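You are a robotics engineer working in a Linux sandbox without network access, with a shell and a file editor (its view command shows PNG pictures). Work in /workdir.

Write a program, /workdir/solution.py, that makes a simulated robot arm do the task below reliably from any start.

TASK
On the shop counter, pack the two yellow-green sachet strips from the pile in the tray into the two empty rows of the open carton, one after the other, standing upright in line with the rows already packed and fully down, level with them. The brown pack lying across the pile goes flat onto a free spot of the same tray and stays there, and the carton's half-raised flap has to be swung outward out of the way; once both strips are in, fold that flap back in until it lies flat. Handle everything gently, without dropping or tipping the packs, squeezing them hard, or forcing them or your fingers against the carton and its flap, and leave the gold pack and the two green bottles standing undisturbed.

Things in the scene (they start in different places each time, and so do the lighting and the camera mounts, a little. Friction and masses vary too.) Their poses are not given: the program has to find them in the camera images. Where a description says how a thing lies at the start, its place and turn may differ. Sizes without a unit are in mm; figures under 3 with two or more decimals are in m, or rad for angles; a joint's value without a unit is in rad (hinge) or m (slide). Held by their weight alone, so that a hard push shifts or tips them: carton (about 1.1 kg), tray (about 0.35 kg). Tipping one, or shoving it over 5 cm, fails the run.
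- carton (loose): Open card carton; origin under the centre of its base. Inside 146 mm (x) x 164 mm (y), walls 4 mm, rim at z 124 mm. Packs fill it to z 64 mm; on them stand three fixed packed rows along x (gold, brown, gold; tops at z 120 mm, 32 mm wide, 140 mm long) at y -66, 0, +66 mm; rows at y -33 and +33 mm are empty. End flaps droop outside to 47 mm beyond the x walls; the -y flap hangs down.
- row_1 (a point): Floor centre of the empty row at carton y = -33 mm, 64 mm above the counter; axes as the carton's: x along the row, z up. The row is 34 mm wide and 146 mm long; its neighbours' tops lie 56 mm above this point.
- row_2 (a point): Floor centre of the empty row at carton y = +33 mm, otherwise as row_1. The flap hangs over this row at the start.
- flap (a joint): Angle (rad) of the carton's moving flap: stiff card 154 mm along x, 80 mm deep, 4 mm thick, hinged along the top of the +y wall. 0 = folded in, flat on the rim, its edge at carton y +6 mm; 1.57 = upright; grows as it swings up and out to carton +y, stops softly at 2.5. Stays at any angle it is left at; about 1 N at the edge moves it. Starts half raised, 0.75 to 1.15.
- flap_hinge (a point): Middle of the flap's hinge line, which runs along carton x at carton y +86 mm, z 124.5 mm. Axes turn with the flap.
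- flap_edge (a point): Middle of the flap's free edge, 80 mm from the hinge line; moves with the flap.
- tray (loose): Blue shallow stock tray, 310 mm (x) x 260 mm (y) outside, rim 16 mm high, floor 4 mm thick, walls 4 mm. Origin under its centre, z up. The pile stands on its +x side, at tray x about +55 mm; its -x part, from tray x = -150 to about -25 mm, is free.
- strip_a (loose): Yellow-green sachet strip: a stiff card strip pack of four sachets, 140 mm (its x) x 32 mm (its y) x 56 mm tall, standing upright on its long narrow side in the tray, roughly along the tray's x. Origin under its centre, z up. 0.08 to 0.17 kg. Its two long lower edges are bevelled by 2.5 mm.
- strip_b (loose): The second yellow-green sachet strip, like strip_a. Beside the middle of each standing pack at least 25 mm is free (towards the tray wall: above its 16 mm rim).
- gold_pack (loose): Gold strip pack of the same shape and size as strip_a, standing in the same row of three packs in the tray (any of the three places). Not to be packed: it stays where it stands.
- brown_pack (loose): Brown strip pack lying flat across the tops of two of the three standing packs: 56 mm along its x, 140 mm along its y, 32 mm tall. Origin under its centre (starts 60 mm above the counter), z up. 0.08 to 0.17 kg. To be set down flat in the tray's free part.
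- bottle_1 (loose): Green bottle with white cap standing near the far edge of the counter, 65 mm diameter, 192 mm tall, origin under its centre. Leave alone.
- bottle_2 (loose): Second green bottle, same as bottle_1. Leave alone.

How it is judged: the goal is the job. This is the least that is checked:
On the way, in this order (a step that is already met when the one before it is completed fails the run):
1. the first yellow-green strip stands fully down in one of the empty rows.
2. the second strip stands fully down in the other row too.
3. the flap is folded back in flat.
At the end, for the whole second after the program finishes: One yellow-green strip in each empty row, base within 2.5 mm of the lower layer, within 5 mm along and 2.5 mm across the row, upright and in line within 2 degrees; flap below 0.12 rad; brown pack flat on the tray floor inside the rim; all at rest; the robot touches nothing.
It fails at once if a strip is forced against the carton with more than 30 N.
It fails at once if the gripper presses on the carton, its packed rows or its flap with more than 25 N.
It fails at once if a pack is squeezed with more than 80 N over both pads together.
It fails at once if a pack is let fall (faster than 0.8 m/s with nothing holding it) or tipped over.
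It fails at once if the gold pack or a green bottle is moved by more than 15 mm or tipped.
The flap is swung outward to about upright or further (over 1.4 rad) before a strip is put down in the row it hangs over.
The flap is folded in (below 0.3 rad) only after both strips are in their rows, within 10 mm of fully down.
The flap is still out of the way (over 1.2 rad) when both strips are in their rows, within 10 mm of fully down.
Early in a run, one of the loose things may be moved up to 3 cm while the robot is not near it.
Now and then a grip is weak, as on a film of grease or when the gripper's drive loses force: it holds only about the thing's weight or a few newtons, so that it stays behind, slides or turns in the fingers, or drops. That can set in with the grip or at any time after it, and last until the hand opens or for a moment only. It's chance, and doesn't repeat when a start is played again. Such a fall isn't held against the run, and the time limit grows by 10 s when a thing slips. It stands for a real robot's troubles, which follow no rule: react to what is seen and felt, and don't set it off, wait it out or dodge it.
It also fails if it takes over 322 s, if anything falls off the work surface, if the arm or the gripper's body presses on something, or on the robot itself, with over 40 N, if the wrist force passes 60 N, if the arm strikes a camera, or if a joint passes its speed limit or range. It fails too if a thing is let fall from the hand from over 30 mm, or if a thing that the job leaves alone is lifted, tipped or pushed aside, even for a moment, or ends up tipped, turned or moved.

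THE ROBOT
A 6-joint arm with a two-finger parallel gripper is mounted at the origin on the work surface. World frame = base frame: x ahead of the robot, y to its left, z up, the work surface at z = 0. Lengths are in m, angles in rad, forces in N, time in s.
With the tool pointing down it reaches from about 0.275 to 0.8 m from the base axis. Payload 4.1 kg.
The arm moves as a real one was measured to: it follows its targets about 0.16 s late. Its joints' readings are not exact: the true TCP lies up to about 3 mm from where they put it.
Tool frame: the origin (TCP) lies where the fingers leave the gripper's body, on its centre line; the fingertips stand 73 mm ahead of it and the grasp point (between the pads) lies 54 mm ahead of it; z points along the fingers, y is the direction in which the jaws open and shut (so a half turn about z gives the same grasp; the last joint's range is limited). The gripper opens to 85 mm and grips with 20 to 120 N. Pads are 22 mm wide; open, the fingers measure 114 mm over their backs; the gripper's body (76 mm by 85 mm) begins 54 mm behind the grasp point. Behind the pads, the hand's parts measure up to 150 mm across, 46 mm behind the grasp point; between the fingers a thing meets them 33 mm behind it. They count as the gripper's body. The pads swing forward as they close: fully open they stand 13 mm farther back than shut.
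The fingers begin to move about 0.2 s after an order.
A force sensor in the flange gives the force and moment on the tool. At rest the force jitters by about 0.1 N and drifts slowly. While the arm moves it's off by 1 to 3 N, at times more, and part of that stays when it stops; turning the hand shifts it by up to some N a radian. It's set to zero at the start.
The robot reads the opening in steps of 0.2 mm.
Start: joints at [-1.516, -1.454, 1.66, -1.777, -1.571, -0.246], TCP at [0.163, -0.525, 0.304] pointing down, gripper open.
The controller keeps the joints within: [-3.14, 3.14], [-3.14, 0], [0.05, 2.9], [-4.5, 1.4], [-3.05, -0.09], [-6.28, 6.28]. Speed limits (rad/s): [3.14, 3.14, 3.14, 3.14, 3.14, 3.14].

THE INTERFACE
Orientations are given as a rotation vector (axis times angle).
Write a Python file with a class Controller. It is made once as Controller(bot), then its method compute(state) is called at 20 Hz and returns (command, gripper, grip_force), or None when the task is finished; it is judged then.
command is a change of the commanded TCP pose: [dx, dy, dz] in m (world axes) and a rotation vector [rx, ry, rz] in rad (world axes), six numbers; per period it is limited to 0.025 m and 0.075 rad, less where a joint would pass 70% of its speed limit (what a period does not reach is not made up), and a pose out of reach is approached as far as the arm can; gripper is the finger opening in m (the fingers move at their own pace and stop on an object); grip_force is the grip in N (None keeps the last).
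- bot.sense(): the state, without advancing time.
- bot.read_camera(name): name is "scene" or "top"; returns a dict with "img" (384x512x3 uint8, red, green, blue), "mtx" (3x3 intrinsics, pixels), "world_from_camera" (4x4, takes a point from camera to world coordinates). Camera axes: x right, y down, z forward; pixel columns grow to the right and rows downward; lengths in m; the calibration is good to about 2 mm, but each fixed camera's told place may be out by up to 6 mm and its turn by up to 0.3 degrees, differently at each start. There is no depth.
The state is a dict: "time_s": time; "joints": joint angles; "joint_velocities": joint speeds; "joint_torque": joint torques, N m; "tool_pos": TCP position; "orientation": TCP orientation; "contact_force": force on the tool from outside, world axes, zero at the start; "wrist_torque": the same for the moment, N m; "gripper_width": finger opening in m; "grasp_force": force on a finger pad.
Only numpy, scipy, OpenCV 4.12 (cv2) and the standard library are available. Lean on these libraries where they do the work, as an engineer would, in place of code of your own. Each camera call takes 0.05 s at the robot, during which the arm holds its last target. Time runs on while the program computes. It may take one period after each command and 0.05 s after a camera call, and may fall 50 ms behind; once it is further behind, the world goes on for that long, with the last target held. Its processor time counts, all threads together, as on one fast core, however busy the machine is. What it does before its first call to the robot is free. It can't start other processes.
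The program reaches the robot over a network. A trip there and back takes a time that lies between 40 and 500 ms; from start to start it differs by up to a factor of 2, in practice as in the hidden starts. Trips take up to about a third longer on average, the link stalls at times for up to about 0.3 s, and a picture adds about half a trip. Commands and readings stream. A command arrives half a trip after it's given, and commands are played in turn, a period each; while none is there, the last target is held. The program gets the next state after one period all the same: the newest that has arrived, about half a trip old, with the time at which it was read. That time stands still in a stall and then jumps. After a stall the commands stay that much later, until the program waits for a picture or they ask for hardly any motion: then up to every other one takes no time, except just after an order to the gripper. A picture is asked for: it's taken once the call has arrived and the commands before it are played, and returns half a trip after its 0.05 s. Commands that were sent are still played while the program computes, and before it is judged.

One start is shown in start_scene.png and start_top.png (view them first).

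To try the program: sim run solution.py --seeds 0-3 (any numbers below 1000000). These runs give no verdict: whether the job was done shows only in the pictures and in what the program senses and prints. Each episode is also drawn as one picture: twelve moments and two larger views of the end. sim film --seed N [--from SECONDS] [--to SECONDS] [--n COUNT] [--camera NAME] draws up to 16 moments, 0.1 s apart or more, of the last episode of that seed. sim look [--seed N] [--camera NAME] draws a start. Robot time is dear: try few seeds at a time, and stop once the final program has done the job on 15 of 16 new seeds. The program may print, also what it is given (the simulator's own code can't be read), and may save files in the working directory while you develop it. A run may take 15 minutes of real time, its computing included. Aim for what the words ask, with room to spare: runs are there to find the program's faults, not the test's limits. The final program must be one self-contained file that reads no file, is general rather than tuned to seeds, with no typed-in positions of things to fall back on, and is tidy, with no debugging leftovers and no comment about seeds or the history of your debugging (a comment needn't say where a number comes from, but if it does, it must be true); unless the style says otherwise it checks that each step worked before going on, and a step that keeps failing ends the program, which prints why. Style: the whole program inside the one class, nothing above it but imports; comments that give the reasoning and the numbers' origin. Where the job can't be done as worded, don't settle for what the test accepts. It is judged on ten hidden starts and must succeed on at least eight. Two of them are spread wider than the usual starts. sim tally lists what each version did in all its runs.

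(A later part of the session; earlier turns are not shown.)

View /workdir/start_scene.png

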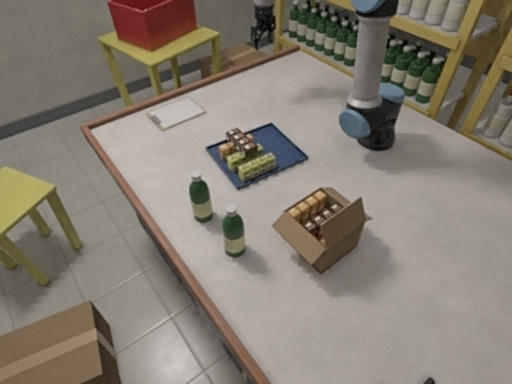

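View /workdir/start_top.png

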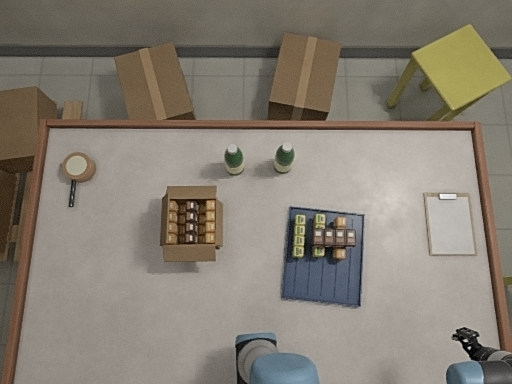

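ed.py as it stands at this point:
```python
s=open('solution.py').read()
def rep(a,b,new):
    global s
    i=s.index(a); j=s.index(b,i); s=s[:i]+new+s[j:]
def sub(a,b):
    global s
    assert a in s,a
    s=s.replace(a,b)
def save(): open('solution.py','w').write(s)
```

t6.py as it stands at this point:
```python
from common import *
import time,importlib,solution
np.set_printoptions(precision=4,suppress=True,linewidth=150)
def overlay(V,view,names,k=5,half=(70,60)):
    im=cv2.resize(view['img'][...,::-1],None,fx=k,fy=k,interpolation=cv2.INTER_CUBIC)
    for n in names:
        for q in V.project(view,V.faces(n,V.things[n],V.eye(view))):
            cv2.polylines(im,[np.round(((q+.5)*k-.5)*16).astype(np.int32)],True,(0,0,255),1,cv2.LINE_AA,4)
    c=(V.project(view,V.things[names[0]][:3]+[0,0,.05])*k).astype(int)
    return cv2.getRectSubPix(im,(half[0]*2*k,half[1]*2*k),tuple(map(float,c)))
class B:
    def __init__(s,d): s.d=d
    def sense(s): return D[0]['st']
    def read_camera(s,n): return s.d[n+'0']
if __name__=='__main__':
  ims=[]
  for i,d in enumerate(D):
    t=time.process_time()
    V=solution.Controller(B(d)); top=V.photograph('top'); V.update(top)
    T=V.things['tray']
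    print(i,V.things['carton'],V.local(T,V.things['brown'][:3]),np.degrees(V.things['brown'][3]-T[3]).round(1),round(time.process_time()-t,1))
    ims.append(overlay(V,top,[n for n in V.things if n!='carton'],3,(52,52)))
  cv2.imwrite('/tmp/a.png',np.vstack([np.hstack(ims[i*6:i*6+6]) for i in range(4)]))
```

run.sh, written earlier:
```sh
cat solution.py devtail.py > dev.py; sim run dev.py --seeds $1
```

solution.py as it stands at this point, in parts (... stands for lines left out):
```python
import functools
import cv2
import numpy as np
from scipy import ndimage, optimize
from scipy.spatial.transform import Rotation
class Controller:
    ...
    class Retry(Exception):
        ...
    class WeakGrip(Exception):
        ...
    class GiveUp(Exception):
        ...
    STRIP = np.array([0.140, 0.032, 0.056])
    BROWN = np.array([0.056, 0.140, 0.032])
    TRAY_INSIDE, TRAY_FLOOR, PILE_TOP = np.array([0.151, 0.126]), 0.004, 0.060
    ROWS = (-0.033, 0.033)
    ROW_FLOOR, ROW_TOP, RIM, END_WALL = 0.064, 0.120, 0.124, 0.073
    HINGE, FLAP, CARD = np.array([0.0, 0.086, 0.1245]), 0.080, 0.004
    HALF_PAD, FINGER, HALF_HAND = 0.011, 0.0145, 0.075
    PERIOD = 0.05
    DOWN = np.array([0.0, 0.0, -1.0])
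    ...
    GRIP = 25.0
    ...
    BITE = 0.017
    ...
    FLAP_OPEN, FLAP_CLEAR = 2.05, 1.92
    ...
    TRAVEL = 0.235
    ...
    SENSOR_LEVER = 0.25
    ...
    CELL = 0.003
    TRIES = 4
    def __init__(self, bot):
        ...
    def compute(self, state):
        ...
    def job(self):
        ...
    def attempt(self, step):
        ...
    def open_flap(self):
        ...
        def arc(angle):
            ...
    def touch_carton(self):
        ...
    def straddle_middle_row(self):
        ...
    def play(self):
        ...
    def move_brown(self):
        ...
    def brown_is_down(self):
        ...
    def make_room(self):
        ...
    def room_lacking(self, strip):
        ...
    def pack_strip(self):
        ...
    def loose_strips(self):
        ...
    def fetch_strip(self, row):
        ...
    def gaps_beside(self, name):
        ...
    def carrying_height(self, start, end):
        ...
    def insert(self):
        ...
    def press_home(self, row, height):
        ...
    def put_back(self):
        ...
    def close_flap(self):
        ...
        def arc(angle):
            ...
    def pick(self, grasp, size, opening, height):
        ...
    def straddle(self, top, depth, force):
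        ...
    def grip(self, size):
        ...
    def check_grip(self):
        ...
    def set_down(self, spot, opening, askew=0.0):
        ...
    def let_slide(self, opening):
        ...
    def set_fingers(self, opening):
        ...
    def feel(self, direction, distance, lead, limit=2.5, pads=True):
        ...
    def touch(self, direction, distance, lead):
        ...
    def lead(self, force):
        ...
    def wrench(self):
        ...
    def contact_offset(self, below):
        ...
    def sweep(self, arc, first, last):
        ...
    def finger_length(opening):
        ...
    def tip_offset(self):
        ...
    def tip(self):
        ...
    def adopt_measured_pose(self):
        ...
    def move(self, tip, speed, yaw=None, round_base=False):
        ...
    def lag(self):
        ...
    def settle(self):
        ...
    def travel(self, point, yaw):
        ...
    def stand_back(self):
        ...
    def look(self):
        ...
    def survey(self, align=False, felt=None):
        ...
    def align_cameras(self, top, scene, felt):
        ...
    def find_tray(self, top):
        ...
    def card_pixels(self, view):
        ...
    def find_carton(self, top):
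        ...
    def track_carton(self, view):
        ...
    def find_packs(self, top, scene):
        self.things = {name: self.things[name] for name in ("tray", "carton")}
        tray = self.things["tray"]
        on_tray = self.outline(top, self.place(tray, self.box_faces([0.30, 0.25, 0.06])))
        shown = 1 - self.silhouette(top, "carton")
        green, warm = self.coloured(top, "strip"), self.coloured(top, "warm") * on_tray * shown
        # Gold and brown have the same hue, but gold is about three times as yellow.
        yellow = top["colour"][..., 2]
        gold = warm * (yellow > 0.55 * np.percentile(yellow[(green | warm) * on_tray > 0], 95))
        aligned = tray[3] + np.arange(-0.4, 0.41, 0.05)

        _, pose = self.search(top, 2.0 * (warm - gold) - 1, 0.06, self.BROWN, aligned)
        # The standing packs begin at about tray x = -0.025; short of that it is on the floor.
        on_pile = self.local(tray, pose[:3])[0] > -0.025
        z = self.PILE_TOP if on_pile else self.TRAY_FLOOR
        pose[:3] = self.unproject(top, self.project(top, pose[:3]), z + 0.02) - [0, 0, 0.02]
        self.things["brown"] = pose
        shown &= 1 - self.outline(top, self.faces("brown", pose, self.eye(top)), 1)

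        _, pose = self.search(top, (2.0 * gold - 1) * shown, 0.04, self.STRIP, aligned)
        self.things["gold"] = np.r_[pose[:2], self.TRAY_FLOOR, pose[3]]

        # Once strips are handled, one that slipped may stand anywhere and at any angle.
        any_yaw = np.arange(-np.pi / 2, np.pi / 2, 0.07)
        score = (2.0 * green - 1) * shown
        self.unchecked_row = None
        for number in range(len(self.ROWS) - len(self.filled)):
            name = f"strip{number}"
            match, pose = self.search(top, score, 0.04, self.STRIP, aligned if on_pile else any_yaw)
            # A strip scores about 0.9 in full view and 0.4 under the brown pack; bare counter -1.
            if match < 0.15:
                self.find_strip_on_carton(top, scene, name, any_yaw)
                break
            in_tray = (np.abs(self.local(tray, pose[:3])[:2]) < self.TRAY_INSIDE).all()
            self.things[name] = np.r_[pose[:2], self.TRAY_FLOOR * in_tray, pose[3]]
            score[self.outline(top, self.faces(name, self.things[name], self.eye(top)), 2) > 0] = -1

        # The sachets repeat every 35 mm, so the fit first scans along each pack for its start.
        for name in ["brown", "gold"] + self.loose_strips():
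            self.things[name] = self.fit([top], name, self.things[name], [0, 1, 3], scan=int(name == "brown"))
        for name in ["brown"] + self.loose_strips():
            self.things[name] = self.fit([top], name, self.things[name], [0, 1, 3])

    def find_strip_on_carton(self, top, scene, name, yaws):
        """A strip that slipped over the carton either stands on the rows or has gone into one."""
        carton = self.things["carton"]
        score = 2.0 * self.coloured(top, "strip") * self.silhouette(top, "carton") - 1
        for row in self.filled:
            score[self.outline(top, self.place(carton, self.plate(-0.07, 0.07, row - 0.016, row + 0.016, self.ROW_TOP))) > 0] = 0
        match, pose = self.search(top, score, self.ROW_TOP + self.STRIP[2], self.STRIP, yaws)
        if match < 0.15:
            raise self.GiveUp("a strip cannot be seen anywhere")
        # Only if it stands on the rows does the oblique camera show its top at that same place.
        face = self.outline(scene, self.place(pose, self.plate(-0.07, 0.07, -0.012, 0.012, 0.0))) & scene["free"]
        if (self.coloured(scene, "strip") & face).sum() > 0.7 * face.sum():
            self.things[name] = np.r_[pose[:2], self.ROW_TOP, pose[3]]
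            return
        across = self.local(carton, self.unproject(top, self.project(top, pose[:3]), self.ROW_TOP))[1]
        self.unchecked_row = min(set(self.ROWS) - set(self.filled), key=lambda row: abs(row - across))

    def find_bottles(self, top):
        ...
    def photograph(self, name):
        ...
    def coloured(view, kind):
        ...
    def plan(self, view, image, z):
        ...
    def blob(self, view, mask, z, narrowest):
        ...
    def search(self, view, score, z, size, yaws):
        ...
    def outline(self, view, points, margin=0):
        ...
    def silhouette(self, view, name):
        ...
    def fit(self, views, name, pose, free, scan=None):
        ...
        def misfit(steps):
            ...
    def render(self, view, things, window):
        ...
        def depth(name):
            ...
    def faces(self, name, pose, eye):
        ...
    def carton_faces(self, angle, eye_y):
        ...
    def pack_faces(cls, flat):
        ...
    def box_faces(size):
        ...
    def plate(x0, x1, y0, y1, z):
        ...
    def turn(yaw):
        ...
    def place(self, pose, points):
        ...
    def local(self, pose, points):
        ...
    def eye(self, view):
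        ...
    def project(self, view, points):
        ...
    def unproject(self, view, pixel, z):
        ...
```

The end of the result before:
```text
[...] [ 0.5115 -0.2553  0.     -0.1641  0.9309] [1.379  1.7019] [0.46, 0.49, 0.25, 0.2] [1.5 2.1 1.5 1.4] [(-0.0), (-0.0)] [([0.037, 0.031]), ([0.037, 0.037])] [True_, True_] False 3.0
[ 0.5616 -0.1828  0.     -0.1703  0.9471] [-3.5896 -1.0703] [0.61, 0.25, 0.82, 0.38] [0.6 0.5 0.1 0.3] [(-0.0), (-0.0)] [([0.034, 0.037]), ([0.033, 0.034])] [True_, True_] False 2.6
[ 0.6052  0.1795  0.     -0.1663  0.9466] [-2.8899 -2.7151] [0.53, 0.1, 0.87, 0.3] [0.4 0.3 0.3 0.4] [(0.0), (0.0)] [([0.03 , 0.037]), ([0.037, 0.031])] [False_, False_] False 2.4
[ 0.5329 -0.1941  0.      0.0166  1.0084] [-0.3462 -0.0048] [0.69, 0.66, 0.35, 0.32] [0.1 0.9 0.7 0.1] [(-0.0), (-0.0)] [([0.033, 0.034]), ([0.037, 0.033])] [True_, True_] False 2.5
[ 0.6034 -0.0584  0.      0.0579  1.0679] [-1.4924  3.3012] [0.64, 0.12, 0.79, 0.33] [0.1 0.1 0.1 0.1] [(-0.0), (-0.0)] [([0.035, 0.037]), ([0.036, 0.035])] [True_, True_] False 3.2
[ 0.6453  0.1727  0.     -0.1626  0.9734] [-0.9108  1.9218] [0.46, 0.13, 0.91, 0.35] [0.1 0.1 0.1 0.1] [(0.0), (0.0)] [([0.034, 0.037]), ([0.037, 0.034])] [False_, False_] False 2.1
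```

View /tmp/a.png

```bash
cd /workdir; python3 - <<'E'
from ed import *
sub("""            # A strip scores about 0.9 in full view and 0.4 under the brown pack; bare counter -1.
            if match < 0.15:""","""            # A strip in full view scores about 0.9, and a place without one 0 at most.
            if match < 0.4 and not on_pile:""")
sub("        if match < 0.15:\n            raise","        if match < 0.3:\n            raise")
save()
from t6 import *
for i in(2,15,18,21):
    V=solution.Controller(B(D[i])); V.survey(True); top=V.photograph('top')
    print([[np.median(top['colour'][...,2][V.outline(top,V.faces(n,V.things[n],V.eye(top))[-1 if 0 else 11])>0]).round(2)] for n in('brown','gold','strip0')])
E
time sh run.sh 6-9
```

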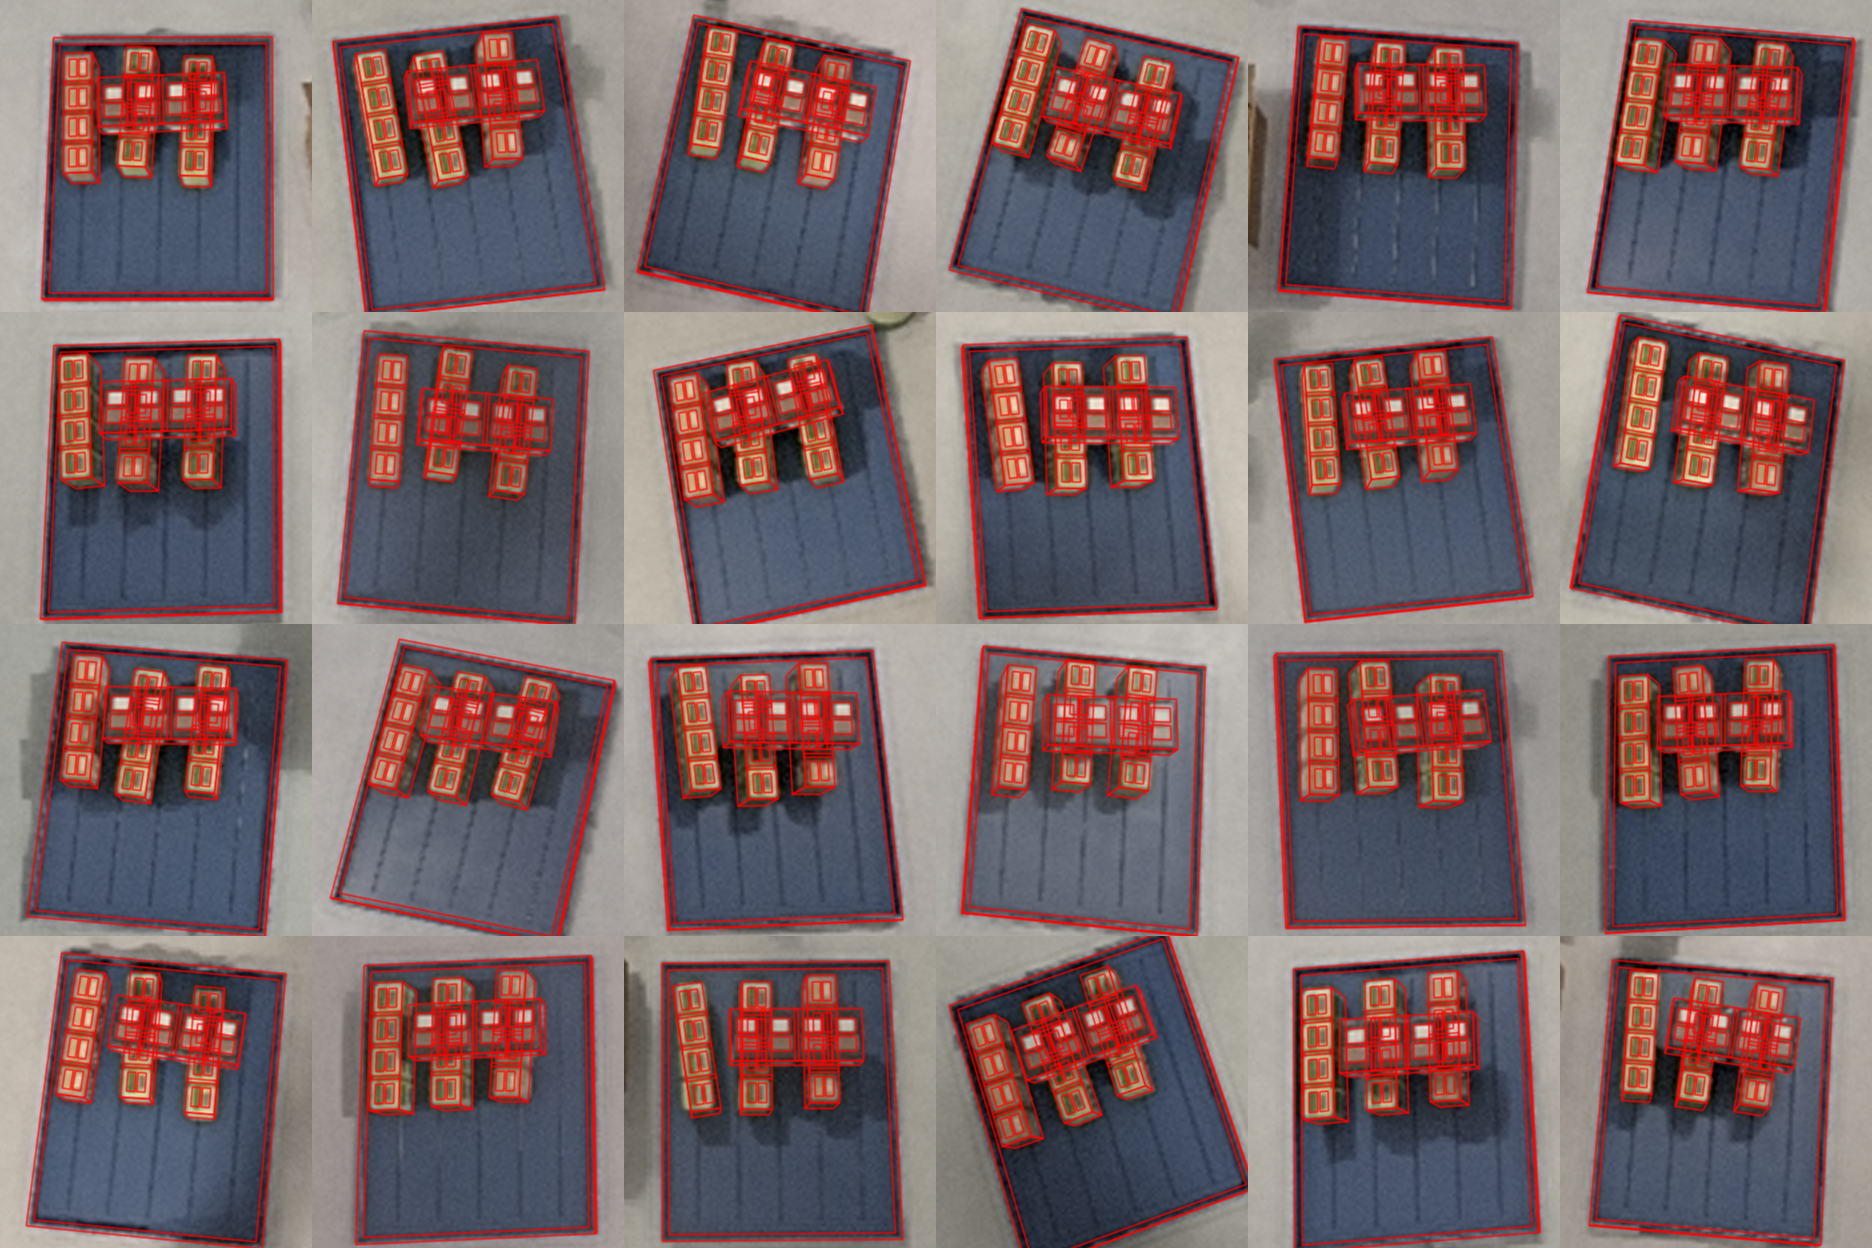

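```text
[[np.float32(0.08)], [np.float32(0.12)], [np.float32(0.19)]]
[[np.float32(0.06)], [np.float32(0.18)], [np.float32(0.09)]]
[[np.float32(0.06)], [np.float32(0.2)], [np.float32(0.1)]]
[[np.float32(0.07)], [np.float32(0.19)], [np.float32(0.1)]]
seed 6: ran (188.21 s, 7.44 s of it while the program computed)
  peaks (forces smoothed over 0.04 s; joint_speed as a share of its limit): {'wrist_N': 10.64, 'joint_speed': 0.39}
  printed:
    id 883474289
    0.0 look carton [ 0.5109  0.2683  0.     -0.0507  0.9413] brown [ 0.049 -0.01   0.06 ] shift [2.6283 0.4647] [-3.9425 -0.6971] [0. 0.] [] 
    17.1 look carton [ 0.5348  0.2659  0.     -0.0486  1.9799] brown [ 0.05 -0.01  0.06] shift [2.6283 0.4647] [-3.9425 -0.6971] [0. 0.] [] 
    27.9   touch_carton contact [  0.       0.     119.8637] F [-4.8 -1.8  9.8] M [-0.46  1.35  0.  ]
    41.0   touch_carton contact [-62.812  -0.    114.   ] F [ 3.3  0.8 -1.5] M [ 0.18 -0.92  0.08]
    48.4   touch_carton contact [  0.      10.1964 114.    ] F [-0.2 -4.9  0.6] M [-1.24  0.16  0.02]
    51.9 look carton [ 0.534   0.2661  0.     -0.0514  1.9762] brown [ 0.05 -0.01  0.06] shift [2.7904 0.2545] [-4.2011 -1.3741] [0. 0.] [] 
    79.5   set_down contact [ -77.1659 -366.342    19.6449] F [-2.2  1.2 10.7] M [ 0.39  0.9  -0.01]
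    83.9 look carton [ 0.5338  0.2661  0.     -0.0509  1.9742] brown [-0.096 -0.001  0.004] shift [2.7904 0.2545] [-4.2011 -1.3741] [0. 0.] [] 
    123.7   press_home contact [ -0.    -33.    120.091] F [-3.7 -0.9  9.1] M [-0.27  1.11  0.02]
    127.0 look carton [ 0.534   0.2661  0.     -0.051   1.9764] brown [-0.098 -0.001  0.004] shift [2.7904 0.2545] [-4.2011 -1.3741] [-2.3443  0.1681] [] 
    164.4   press_home contact [ -0.      33.     119.9774] F [-4.6 -1.5  9.4] M [-0.44  1.3  -0.  ]
    167.5 look carton [ 0.534   0.2661  0.     -0.051   1.9764] brown [-0.098 -0.001  0.004] shift [2.7904 0.2545] [-4.2011 -1.3741] [-2.3443  0.1681] [] 
    183.4   close_flap contact [ -0.      33.355  128.3709] F [-3.1 -1.5  6.3] M [-0.43  0.81  0.01]
    Done: both strips are packed and the flap is folded in.
seed 7: ran (183.44 s, 7.42 s of it while the program computed)
  peaks (forces smoothed over 0.04 s; joint_speed as a share of its limit): {'wrist_N': 10.55, 'joint_speed': 0.47}
  printed:
    id 883549911
    0.0 look carton [ 0.6256 -0.1467  0.     -0.1034  0.9763] brown [ 0.061 -0.016  0.06 ] shift [-3.5203  1.712 ] [ 5.2805 -2.568 ] [0. 0.] [] 
    16.0 look carton [ 0.612  -0.1541  0.     -0.1065  2.0709] brown [ 0.064 -0.015  0.06 ] shift [-3.5203  1.712 ] [ 5.2805 -2.568 ] [0. 0.] [] 
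    26.4   touch_carton contact [  0.       0.     119.7429] F [-5.   1.5  9.5] M [0.48 1.33 0.  ]
    37.8   touch_carton contact [-59.9062  -0.     114.    ] F [ 3.7 -0.3 -1.4] M [-0.   -0.96  0.03]
    44.2   touch_carton contact [  0.       8.2205 114.    ] F [-0.1 -4.  -1.4] M [-1.01  0.08 -0.01]
    48.1 look carton [ 0.6139 -0.1561  0.     -0.1076  2.0708] brown [ 0.064 -0.016  0.06 ] shift [-0.6946 -0.595 ] [ 8.2437 -4.471 ] [0. 0.] [] 
    73.7   set_down contact [-243.036   423.2518   19.5689] F [-2.4 -1.4 10.6] M [-0.34  0.94  0.01]
    77.8 look carton [ 0.6139 -0.1561  0.     -0.1076  2.0732] brown [-0.1    0.     0.004] shift [-0.6946 -0.595 ] [ 8.2437 -4.471 ] [0. 0.] [] 
    115.9   press_home contact [ -0.     -33.     119.9871] F [-3.8  1.6  9. ] M [ 0.4   1.03 -0.  ]
    119.4 look carton [ 0.6141 -0.1561  0.     -0.1052  2.0725] brown [-0.1   -0.     0.004] shift [-0.6946 -0.595 ] [ 8.2437 -4.471 ] [1.0534 0.143 ] [] 
    158.4   press_home contact [  0.      33.     120.0348] F [-3.9  1.   9.3] M [0.32 1.07 0.01]
    161.9 look carton [ 0.6143 -0.1561  0.     -0.1062  2.0725] brown [-0.1   -0.001  0.004] shift [-0.6946 -0.595 ] [ 8.2437 -4.471 ] [1.0534 0.143 ] [] 
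    178.4   close_flap contact [  0.      33.355  128.4417] F [-3.   0.7  6.4] M [0.22 0.79 0.  ]
    Done: both strips are packed and the flap is folded in.
seed 8: ran (209.48 s, 9.24 s of it while the program computed)
  peaks (forces smoothed over 0.04 s; joint_speed as a share of its limit): {'wrist_N': 10.08, 'joint_speed': 0.4}
  printed:
    id 883440691
    0.0 look carton [0.6711 0.1985 0.     0.1164 0.8113] brown [ 0.055 -0.014  0.06 ] shift [2.9276 0.9601] [-4.3914 -1.4402] [0. 0.] [] 
    19.3 look carton [0.6867 0.2004 0.     0.1095 1.9762] brown [ 0.055 -0.013  0.06 ] shift [2.9276 0.9601] [-4.3914 -1.4402] [0. 0.] [] 
    30.8   touch_carton contact [  0.       0.     119.5159] F [-4.5 -1.1  7.8] M [-0.24  1.24  0.  ]
    45.1   touch_carton contact [-63.9302   0.     114.    ] F [ 3.7  1.2 -1.2] M [ 0.33 -0.86  0.08]
    55.5   touch_carton contact [ -0.      14.0321 114.    ] F [ 0.5 -4.6  0.1] M [-1.11 -0.03  0.01]
    59.8 look carton [0.6844 0.2042 0.     0.1086 1.9633] brown [ 0.054 -0.013  0.06 ] shift [1.5571 4.0677] [-4.7411  1.4358] [0. 0.] [] 
    89.7   set_down contact [-327.6646 -438.2298   19.5768] F [-1.5  2.1 10.9] M [ 0.62  0.72 -0.01]
    94.3 look carton [0.6843 0.2042 0.     0.1093 1.9594] brown [-0.096 -0.     0.004] shift [1.5571 4.0677] [-4.7411  1.4358] [0. 0.] [] 
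    138.9   press_home contact [ -0.     -33.     120.0078] F [-4.  -0.6  9.3] M [-0.16  1.13 -0.01]
    142.9 look carton [0.6845 0.2043 0.     0.1105 1.9607] brown [-0.096 -0.     0.004] shift [1.5571 4.0677] [-4.7411  1.4358] [-2.1319  0.1317] [] 
    184.1   press_home contact [  0.      33.     119.9597] F [-4.3 -0.9  9.3] M [-0.26  1.15  0.  ]
    188.0 look carton [0.6846 0.2043 0.     0.11   1.9608] brown [-0.096 -0.     0.004] shift [1.5571 4.0677] [-4.7411  1.4358] [-2.1319  0.1317] [] 
    204.1   close_flap contact [  0.     33.355 128.391] F [-3.5 -1.1  6.6] M [-0.27  0.85  0.  ]
    Done: both strips are packed and the flap is folded in.
seed 9: ran (212.98 s, 7.13 s of it while the program computed)
  peaks (forces smoothed over 0.04 s; joint_speed as a share of its limit): {'wrist_N': 9.42, 'joint_speed': 0.46}
  printed:
    id 883458552
    0.0 look carton [ 0.4691 -0.0724  0.      0.1059  0.8851] brown [ 0.069 -0.008  0.06 ] shift [-2.4953  1.4058] [ 3.7429 -2.1087] [0. 0.] [] 
    15.5 look carton [ 0.4876 -0.0649  0.      0.1074  2.0541] brown [ 0.071 -0.005  0.06 ] shift [-2.4953  1.4058] [ 3.7429 -2.1087] [0. 0.] [] 
    28.3   touch_carton contact [  0.      0.    120.295] F [-4.5  1.1  8.3] M [0.36 1.17 0.01]
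    45.1   touch_carton contact [-67.1852  -0.     114.    ] F [ 2.7  0.7 -1.1] M [ 0.22 -0.69  0.07]
    51.2   touch_carton contact [ -0.       6.5793 114.    ] F [ 0.1 -3.  -1.2] M [-0.73 -0.08  0.02]
    54.8 look carton [ 0.4828 -0.0689  0.      0.1049  2.0633] brown [ 0.07  -0.006  0.06 ] shift [-6.3042 -3.0354] [ 0.7365 -6.5682] [0. 0.] [] 
    81.0   set_down contact [  8.3252 264.9014  19.6054] F [-2.1 -0.1 10.9] M [-0.13  0.8   0.  ]
    85.5 look carton [ 0.4829 -0.0689  0.      0.1047  2.0633] brown [-0.097 -0.     0.004] shift [-6.3042 -3.0354] [ 0.7365 -6.5682] [0. 0.] [] 
    133.0   press_home contact [ -0.     -33.     120.0045] F [-2.2  0.8  7.7] M [0.21 0.68 0.  ]
    136.2 look carton [ 0.4829 -0.0689  0.      0.1046  2.0636] brown [-0.098  0.     0.004] shift [-6.3042 -3.0354] [ 0.7365 -6.5682] [-0.1312 -0.0218] [] 
    185.0   press_home contact [  0.      33.     120.0724] F [-2.4  0.5  7. ] M [ 0.14  0.67 -0.  ]
    188.3 look carton [ 0.4829 -0.0686  0.      0.1042  2.0585] brown [-0.099  0.     0.004] shift [-6.3042 -3.0354] [ 0.7365 -6.5682] [-0.1312 -0.0218] [] 
    208.1   close_flap contact [ -0.      33.355  128.5131] F [-2.3  0.2  5.5] M [0.12 0.65 0.  ]
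    Done: both strips are packed and the flap is folded in.
seed 6 drawn, picture: /workdir/pics/film_35_6.png
seed 7 drawn, picture: /workdir/pics/film_35_7.png
seed 8 drawn, picture: /workdir/pics/film_35_8.png
seed 9 drawn, picture: /workdir/pics/film_35_9.png
4 run

real	4m0.961s
user	0m0.040s
sys	0m0.016s
```

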